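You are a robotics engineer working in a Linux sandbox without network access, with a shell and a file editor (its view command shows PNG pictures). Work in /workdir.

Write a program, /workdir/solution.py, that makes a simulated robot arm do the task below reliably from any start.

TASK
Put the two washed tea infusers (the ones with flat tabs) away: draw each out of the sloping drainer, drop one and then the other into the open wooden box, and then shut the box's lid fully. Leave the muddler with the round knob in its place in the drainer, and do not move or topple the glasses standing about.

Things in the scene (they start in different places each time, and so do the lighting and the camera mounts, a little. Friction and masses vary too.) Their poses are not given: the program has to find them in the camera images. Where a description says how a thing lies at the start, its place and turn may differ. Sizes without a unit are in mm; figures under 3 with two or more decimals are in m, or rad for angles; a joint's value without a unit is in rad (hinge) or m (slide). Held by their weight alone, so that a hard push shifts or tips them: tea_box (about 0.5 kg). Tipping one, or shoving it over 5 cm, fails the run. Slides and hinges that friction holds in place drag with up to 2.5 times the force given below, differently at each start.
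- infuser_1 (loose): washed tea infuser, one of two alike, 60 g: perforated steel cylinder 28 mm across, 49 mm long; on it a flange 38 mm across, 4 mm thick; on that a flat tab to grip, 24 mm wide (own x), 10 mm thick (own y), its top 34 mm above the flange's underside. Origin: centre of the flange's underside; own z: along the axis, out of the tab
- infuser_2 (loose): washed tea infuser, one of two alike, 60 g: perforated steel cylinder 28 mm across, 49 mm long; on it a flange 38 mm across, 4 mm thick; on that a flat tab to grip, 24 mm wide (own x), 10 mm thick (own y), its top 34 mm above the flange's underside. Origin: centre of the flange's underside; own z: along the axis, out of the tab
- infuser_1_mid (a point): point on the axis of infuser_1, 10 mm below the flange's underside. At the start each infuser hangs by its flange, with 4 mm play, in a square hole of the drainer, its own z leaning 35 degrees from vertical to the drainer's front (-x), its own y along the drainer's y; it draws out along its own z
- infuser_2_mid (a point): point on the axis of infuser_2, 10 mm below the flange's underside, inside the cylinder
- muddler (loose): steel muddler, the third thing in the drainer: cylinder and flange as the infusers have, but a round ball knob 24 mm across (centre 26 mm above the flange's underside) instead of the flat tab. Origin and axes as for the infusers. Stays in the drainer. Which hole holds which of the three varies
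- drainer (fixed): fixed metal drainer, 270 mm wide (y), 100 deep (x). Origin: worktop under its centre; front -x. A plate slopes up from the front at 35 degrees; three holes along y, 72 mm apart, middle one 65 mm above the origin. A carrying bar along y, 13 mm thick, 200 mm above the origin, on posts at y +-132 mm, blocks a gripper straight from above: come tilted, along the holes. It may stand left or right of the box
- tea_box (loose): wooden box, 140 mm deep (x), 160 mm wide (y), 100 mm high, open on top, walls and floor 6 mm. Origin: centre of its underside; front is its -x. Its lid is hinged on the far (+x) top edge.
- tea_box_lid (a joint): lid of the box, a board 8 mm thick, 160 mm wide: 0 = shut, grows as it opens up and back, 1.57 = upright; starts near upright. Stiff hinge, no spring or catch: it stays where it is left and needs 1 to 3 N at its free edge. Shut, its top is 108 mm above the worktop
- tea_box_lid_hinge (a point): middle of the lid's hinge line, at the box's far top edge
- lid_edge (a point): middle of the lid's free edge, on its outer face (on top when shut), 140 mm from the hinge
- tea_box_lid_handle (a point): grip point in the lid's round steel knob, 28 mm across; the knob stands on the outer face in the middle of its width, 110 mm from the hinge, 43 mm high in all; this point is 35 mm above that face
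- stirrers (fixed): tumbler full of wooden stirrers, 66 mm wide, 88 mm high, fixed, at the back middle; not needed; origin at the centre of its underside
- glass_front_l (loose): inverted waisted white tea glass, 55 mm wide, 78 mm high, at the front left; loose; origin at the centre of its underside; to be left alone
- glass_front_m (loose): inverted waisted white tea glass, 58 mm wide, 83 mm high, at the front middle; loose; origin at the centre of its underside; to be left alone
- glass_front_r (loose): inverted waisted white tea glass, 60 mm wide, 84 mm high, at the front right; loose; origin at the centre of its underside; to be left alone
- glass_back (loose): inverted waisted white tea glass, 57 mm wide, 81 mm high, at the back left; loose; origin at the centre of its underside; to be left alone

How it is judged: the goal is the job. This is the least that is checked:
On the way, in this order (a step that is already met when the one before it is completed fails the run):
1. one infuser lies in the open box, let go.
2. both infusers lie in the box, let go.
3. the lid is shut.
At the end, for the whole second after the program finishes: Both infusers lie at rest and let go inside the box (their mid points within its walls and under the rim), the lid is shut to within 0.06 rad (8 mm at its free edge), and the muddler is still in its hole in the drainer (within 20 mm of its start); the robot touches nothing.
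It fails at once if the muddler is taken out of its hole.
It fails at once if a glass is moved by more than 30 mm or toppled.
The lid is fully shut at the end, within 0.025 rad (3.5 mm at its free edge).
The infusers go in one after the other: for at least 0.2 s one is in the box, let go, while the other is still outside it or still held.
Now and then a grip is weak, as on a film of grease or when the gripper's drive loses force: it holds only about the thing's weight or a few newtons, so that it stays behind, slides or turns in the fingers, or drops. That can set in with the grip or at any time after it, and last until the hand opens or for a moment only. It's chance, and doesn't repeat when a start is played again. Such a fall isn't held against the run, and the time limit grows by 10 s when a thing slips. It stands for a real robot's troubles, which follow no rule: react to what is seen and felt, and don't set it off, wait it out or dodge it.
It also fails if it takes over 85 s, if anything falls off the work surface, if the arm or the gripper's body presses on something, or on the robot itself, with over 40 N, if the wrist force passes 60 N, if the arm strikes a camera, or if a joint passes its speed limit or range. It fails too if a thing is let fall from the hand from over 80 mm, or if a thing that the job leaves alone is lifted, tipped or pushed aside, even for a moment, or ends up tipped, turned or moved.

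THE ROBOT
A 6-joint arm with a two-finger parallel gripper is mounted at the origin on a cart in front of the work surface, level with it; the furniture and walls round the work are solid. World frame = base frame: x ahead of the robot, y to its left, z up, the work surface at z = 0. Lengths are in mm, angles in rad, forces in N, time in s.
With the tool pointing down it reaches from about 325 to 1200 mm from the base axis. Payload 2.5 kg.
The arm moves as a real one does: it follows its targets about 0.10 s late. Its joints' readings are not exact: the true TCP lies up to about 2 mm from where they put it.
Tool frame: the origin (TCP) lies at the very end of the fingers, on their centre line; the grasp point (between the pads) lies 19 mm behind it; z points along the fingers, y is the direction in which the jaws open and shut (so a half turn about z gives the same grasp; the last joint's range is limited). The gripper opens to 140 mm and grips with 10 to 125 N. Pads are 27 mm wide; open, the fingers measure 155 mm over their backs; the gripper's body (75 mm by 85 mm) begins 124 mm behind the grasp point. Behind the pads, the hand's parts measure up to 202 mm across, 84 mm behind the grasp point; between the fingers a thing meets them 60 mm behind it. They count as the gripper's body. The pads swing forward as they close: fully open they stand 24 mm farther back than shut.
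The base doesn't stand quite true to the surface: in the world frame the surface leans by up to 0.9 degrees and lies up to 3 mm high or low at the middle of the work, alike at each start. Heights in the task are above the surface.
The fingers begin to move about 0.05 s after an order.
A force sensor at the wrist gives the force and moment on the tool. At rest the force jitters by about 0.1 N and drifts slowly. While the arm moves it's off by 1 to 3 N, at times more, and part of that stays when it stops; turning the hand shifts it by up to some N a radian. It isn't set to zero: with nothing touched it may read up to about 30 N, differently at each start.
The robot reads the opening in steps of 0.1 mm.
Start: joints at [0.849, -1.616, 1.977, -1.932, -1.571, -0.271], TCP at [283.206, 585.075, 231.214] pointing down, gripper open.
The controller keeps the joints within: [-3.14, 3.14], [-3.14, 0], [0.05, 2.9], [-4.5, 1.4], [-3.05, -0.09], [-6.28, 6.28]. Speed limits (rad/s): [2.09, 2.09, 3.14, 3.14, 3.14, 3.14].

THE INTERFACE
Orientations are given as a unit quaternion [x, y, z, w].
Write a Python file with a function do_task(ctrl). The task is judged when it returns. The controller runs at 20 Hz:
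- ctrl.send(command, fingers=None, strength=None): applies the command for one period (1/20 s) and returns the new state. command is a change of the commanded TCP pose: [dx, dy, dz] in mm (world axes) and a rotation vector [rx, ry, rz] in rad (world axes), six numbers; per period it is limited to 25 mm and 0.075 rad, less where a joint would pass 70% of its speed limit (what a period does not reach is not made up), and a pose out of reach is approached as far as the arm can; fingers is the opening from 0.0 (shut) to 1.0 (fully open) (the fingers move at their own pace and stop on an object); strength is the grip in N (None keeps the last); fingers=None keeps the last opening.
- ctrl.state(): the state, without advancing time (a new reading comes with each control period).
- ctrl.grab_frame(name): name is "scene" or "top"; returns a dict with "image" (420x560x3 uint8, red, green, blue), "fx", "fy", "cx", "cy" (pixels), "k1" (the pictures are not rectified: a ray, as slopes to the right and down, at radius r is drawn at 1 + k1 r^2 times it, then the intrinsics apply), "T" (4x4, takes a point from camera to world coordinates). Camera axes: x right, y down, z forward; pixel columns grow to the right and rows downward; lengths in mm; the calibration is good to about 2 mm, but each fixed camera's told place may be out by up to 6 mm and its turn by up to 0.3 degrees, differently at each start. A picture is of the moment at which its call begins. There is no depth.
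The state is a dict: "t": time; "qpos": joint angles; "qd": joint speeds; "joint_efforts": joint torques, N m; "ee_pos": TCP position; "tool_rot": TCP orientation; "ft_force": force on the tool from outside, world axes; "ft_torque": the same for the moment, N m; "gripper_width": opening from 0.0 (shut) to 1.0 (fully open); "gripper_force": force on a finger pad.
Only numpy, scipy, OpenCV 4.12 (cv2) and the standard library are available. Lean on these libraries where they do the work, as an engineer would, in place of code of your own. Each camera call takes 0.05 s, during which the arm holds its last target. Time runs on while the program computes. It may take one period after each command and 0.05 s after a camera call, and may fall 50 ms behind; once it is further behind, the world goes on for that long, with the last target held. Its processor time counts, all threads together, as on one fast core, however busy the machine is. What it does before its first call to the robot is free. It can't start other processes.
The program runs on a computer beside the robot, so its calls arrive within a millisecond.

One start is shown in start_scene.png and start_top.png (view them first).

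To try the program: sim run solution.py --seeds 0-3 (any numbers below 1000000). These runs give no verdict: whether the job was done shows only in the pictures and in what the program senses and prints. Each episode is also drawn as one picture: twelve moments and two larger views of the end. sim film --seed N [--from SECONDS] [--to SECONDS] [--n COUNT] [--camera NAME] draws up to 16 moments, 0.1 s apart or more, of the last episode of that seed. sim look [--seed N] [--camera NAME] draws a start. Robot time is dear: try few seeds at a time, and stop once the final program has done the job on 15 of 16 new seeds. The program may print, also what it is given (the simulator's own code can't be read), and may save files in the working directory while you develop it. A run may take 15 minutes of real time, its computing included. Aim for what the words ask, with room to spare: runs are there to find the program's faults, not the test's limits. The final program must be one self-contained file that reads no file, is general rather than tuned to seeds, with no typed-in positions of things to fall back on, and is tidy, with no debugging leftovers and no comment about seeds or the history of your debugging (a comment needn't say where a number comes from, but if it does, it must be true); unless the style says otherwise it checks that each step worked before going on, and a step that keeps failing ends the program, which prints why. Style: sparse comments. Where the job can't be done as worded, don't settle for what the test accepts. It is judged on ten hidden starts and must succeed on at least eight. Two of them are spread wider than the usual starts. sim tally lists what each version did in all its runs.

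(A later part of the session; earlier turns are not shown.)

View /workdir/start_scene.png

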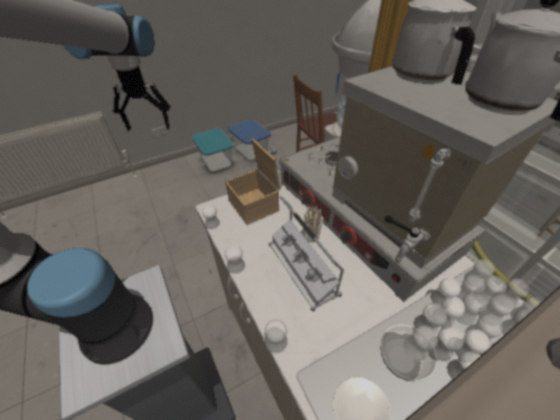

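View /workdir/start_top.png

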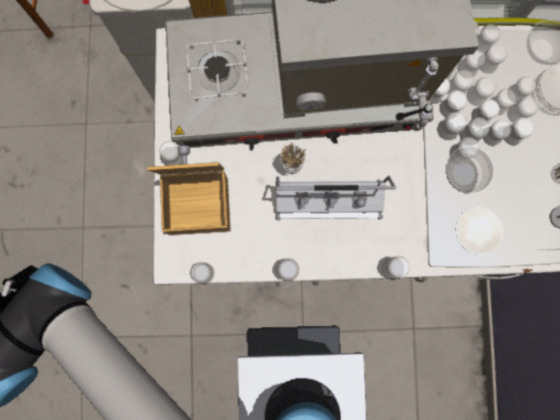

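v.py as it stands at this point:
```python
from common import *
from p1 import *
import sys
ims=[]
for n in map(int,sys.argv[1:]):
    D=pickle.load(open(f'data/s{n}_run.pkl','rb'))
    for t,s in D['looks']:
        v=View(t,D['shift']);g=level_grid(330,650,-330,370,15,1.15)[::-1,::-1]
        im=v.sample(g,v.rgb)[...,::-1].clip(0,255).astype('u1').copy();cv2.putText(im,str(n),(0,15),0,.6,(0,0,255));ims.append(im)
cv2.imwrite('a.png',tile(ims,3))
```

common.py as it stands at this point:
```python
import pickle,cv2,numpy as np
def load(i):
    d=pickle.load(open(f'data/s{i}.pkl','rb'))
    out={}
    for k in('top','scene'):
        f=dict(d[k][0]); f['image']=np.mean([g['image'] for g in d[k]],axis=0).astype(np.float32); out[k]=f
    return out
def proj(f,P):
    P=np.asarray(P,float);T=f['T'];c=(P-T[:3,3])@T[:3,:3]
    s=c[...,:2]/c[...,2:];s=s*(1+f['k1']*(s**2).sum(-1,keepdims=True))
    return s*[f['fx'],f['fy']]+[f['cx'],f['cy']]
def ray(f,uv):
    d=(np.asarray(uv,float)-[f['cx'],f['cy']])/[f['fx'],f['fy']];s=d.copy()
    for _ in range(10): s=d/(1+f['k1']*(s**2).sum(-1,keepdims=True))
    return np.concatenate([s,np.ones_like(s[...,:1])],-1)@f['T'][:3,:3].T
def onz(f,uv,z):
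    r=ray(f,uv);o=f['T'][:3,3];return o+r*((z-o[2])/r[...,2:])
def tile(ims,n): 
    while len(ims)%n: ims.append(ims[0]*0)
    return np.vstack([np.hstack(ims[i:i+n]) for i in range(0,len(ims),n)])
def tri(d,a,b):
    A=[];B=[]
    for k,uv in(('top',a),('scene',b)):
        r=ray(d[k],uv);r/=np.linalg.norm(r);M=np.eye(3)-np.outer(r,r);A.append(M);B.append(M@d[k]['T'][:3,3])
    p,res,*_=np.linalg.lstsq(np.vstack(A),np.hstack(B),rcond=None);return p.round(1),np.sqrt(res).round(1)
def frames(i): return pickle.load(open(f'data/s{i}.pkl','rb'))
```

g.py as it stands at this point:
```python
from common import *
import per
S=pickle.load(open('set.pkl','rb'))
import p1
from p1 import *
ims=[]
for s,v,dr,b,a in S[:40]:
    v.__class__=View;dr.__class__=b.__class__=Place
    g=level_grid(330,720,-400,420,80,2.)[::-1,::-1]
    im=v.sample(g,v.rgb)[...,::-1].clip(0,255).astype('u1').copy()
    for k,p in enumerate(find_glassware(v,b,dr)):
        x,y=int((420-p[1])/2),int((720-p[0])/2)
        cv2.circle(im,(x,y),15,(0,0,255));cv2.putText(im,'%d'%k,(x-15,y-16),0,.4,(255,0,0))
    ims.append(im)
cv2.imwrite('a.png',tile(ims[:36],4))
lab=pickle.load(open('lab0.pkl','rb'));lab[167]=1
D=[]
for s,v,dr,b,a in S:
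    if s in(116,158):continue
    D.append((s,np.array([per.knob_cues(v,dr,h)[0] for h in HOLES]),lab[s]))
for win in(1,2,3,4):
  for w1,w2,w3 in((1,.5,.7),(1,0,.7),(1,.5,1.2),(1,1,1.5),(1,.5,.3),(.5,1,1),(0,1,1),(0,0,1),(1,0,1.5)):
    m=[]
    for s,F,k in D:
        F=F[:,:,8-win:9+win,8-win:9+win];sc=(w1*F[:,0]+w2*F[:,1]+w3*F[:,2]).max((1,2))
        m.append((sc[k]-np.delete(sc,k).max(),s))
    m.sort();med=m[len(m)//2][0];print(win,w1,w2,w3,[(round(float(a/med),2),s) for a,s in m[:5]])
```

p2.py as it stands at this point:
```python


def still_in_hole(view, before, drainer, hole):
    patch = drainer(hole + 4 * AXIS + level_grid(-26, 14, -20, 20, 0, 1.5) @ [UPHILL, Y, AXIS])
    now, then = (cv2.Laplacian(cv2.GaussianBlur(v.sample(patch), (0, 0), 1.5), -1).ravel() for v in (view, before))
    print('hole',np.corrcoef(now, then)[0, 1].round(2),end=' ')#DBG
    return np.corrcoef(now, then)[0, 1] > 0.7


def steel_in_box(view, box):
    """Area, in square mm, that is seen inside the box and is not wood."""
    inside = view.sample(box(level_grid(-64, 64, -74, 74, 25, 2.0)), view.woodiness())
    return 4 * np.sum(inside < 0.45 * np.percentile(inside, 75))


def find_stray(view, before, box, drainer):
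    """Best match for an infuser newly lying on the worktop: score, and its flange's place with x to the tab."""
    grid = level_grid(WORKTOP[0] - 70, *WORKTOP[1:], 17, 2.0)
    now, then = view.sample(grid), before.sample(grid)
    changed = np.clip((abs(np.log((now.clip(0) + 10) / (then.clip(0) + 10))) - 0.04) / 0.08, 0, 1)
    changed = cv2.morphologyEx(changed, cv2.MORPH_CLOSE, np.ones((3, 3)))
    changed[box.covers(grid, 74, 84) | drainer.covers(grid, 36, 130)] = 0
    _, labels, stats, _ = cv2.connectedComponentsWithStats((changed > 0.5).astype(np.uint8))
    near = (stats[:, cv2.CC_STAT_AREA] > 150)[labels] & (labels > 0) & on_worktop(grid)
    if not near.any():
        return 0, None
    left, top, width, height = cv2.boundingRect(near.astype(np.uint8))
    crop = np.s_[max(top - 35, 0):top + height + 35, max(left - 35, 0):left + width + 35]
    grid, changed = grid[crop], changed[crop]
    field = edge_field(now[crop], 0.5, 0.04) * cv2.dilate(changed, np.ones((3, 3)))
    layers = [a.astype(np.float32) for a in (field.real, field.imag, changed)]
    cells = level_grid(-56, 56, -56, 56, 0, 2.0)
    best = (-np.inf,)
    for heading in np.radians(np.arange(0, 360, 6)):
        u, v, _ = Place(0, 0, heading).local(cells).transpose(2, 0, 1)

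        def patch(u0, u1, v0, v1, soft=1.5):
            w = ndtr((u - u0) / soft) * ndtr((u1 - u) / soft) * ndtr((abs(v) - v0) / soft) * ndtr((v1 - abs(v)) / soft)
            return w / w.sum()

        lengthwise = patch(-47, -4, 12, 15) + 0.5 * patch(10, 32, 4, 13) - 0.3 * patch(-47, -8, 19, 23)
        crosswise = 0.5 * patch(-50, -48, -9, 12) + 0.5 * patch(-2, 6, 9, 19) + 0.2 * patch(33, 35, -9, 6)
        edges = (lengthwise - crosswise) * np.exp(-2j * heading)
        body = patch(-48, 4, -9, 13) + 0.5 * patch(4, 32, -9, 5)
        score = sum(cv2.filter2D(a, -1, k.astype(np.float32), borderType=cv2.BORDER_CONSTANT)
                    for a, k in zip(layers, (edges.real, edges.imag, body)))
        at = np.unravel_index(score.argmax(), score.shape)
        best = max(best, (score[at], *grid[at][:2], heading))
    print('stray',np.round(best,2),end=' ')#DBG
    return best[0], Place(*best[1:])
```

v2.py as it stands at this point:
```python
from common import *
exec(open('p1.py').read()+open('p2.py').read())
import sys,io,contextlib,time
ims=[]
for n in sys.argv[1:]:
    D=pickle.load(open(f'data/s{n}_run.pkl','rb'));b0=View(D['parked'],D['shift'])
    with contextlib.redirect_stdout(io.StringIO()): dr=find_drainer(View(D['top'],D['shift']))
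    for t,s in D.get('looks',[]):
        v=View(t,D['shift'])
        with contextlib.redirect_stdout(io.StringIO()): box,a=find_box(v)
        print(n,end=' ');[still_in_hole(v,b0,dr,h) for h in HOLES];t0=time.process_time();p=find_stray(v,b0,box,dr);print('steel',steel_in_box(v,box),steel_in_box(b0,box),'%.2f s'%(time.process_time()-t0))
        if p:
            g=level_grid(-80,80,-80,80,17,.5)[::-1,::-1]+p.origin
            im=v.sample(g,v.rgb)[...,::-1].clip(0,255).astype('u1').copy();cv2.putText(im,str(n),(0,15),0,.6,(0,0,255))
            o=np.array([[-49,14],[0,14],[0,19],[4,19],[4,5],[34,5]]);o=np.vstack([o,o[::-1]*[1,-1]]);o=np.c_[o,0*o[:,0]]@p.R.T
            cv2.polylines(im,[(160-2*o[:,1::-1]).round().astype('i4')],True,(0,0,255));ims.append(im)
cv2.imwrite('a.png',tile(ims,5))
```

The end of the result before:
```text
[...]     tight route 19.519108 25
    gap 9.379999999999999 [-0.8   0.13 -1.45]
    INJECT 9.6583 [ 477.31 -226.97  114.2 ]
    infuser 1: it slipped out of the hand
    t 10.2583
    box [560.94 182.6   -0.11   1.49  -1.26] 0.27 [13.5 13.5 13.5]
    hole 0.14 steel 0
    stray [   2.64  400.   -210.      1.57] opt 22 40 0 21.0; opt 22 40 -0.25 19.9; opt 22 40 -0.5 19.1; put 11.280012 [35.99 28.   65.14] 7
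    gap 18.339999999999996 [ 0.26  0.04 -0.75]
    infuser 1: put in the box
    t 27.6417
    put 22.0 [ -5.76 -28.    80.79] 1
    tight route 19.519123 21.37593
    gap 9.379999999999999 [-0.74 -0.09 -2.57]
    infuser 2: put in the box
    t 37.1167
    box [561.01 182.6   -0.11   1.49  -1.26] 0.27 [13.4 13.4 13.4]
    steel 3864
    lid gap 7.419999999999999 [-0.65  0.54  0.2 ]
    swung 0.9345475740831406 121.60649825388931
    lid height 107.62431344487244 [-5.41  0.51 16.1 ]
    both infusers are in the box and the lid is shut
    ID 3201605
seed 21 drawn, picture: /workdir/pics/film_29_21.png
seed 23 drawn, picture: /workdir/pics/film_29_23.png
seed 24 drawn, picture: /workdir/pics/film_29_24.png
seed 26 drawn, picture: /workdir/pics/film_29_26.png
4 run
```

```bash
cd /workdir; python3 v.py 21 23 24 26; cp a.png b.png; python3 v2.py 21 23 24 26 >/dev/null; python3 -c "
import cv2,numpy as np
a=cv2.imread('a.png');b=cv2.imread('b.png');cv2.imwrite('a.png',np.vstack([np.pad(a,((0,0),(0,b.shape[1]-a.shape[1]),(0,0))),b]))"; sim film --seed 24 --from 17 --to 24.5 --n 16 --camera scene
```

View /workdir/a.png

```text
picture: /workdir/pics/part_2_24.png
Traceback (most recent call last):
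  File "/workdir/v2.py", line 13, in <module>
    g=level_grid(-80,80,-80,80,17,.5)[::-1,::-1]+p.origin
                                                 ^^^^^^^^
AttributeError: 'tuple' object has no attribute 'origin'
```

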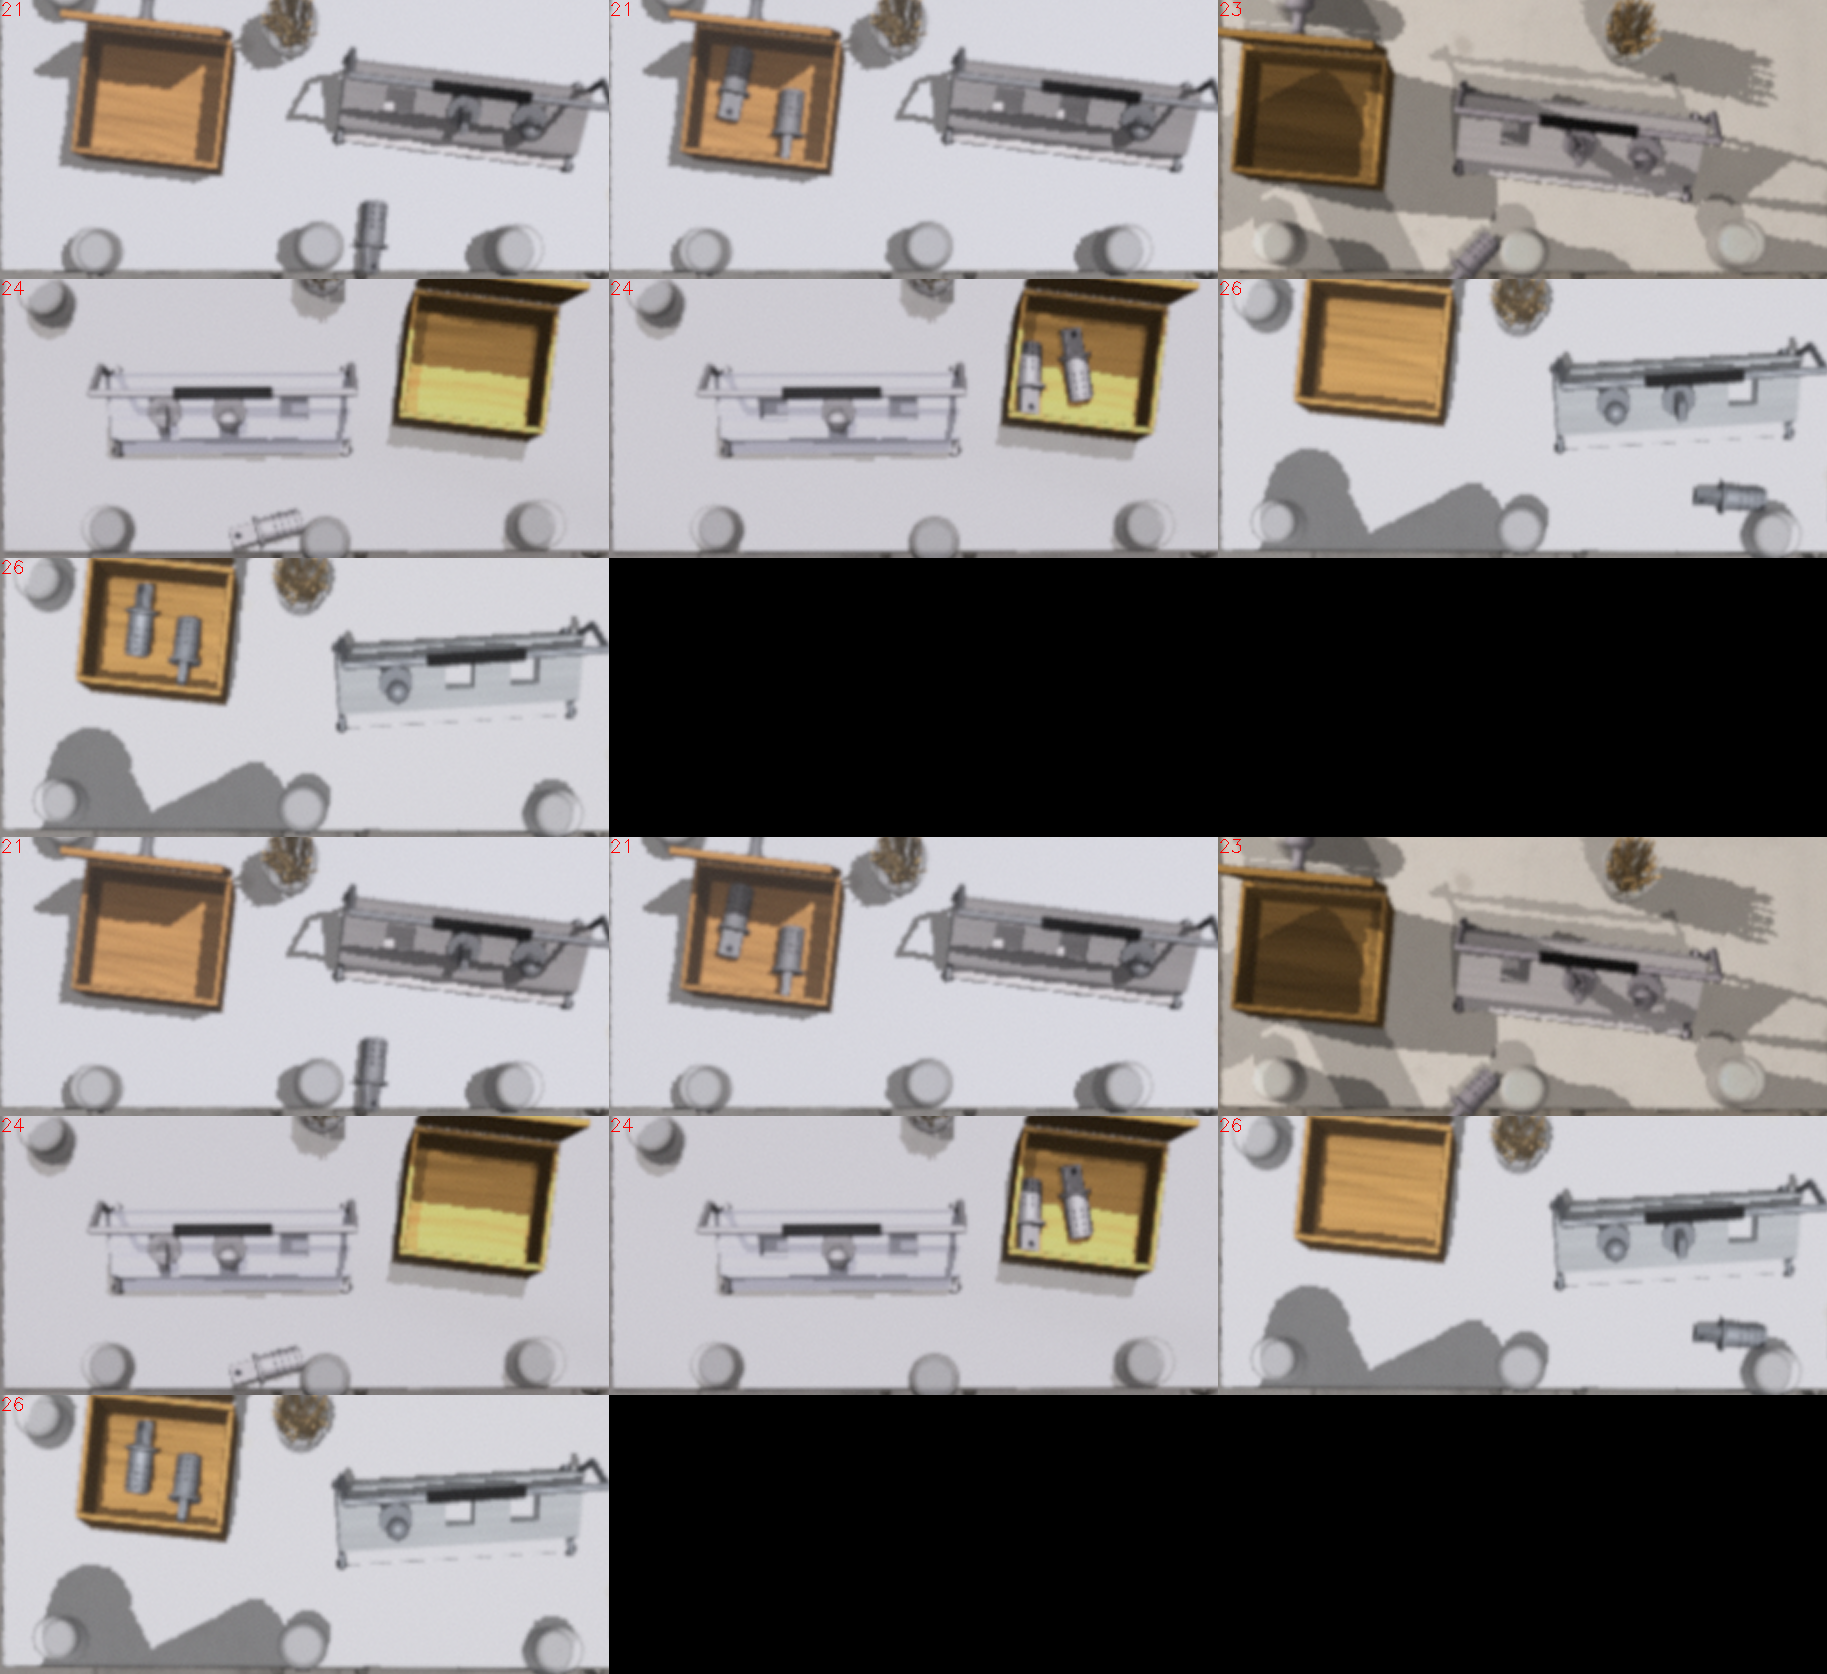

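```bash
cd /workdir; sed -i 's/p=find_stray(v,b0,box,dr);/sc,p=find_stray(v,b0,box,dr);/; s/        if p:/        if sc>1.3:/' v2.py
python3 - <<'E'
s=open('/workdir/p2.py').read()
a=s.index("        lengthwise =");b=s.index("        at = np.unravel")
s=s[:a]+'''        def match(image, kernel):
            return cv2.filter2D(image, -1, kernel.astype(np.float32), borderType=cv2.BORDER_CONSTANT)

        lengthwise = (field * np.exp(-2j * heading)).real.astype(np.float32)
        score = match(lengthwise, patch(-47, -4, 12, 15) + 0.4 * patch(10, 32, 4, 13) - 0.3 * patch(-47, -8, 19, 23)
                      - 0.4 * patch(-50, -48, -9, 12) - 0.9 * patch(-2, 6, 8, 19) - 0.2 * patch(33, 35, -9, 6))
        score += match(changed, patch(-48, 4, -9, 13) + 0.3 * patch(4, 32, -9, 5) + 0.3 * patch(0, 4, 15, 19))
'''+s[b:]
s=s.replace("    layers = [a.astype(np.float32) for a in (field.real, field.imag, changed)]\n","")
m='''        def match(image, kernel):
            return cv2.filter2D(image, -1, kernel.astype(np.float32), borderType=cv2.BORDER_CONSTANT)

'''
s=s.replace(m,'').replace("    cells = level_grid(-56","\n"+m.replace("        def","    def").replace("            ret","        ret")+"    cells = level_grid(-56")
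s=s.replace("        at = np.unravel","        SC.append(score.max())#DBG\n        at = np.unravel").replace("    best = (-np.inf,)","    SC=[]#DBG\n    best = (-np.inf,)").replace("print('stray',np.round(best,2),end=' ')","print('stray',np.round(best,2),'rev %.2f'%np.roll(SC,-int(np.argmax(SC)))[15:45].max(),end=' ')")
open('/workdir/p2.py','w').write(s)
E
python3 v2.py 21 22 23 24 25 26 | grep stray
cat > g.py <<'E'
from common import *
exec(open('p1.py').read()+open('p2.py').read()+open('p3.py').read()+open('p4.py').read())
D=pickle.load(open('data/s23_run.pkl','rb'));b0=View(D['parked'],D['shift']);v0=View(D['top'],D['shift']);v=View(D['looks'][0][0],D['shift'])
j=Job.__new__(Job);j.box,j.lid=find_box(v0);j.drainer=find_drainer(v0);j.glassware=find_glassware(v0,j.box,j.drainer);print(j.glassware)
print([ (v0.sample(np.array([[[g[0],g[1],80]]]))/np.median(v0.sample(level_grid(*WORKTOP,0,10)))).round(2) for g in j.glassware])
sc,p=find_stray(v,b0,j.box,j.drainer);print(j.grasp_on_worktop(p))
E
python3 g.py
```

View /workdir/a.png

```text
21 hole 1.0 hole 1.0 hole 0.25 stray [  2.53 370.   -56.     3.04] rev 1.95 steel 80 80 1.82 s
22 hole 1.0 hole 0.43 hole 1.0 stray [   1.17  580.   -178.      3.14] rev 1.16 steel 1916 0 1.54 s
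22 hole 1.0 hole 0.43 hole 0.13 stray [   1.2   570.   -204.      3.14] rev 1.17 steel 4308 0 1.51 s
23 hole 1.0 hole 0.94 hole 0.36 stray [  2.1  360.    66.     5.55] rev 1.92 steel 0 0 1.15 s
24 hole 0.41 hole 1.0 hole 1.0 stray [  2.02 364.    26.     4.71] rev 1.70 steel 0 0 2.05 s
24 hole 0.41 hole 1.0 hole 0.31 stray [  1.63 348.    16.     1.57] rev 1.55 steel 4284 0 1.13 s
25 hole 0.99 hole -0.01 hole 0.99 stray [   1.23  452.   -102.      3.14] rev 1.20 steel 1920 0 1.17 s
25 hole -0.05 hole -0.1 hole 0.99 stray [   1.33  448.   -168.      0.  ] rev 1.23 steel 3728 0 1.22 s
26 hole 0.15 hole 1.0 hole 1.0 stray [   2.73  400.   -210.      1.57] rev 2.13 steel 0 0 1.33 s
26 hole 0.14 hole 0.22 hole 1.0 stray [   1.76  374.   -246.      1.88] rev 1.63 steel 3856 0 1.13 s
box [ 5.08217e+02  2.53742e+02 -9.00000e-02  1.44200e+00 -1.05800e+00] 0.27 [13.6 13.6 13.6]
dr [ 5.48000e-01  4.81183e+02 -4.34430e+01 -1.40000e-01] [0.49 0.26 0.22]
[[ 360.    27.5   88. ]
 [ 652.5  282.5   88. ]
 [ 370.  -220.    88. ]
 [ 605.  -102.5  160. ]
 [ 370.   300.    88. ]
 [ 367.5   97.5   88. ]
 [ 435.  -292.5   88. ]
 [ 360.   150.    88. ]]
[array([[1.17]], dtype=float32), array([[1.15]], dtype=float32), array([[1.15]], dtype=float32), array([[0.5]], dtype=float32), array([[1.17]], dtype=float32), array([[1.27]], dtype=float32), array([[1.19]], dtype=float32), array([[1.03]], dtype=float32)]
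stray [  2.1  360.    66.     5.55] rev 1.92 
Traceback (most recent call last):
  File "/workdir/g.py", line 6, in <module>
    sc,p=find_stray(v,b0,j.box,j.drainer);print(j.grasp_on_worktop(p))
                                                ~~~~~~~~~~~~~~~~~~^^^
  File "<string>", line 686, in grasp_on_worktop
Failure: the dropped infuser lies where the hand cannot get at it
```

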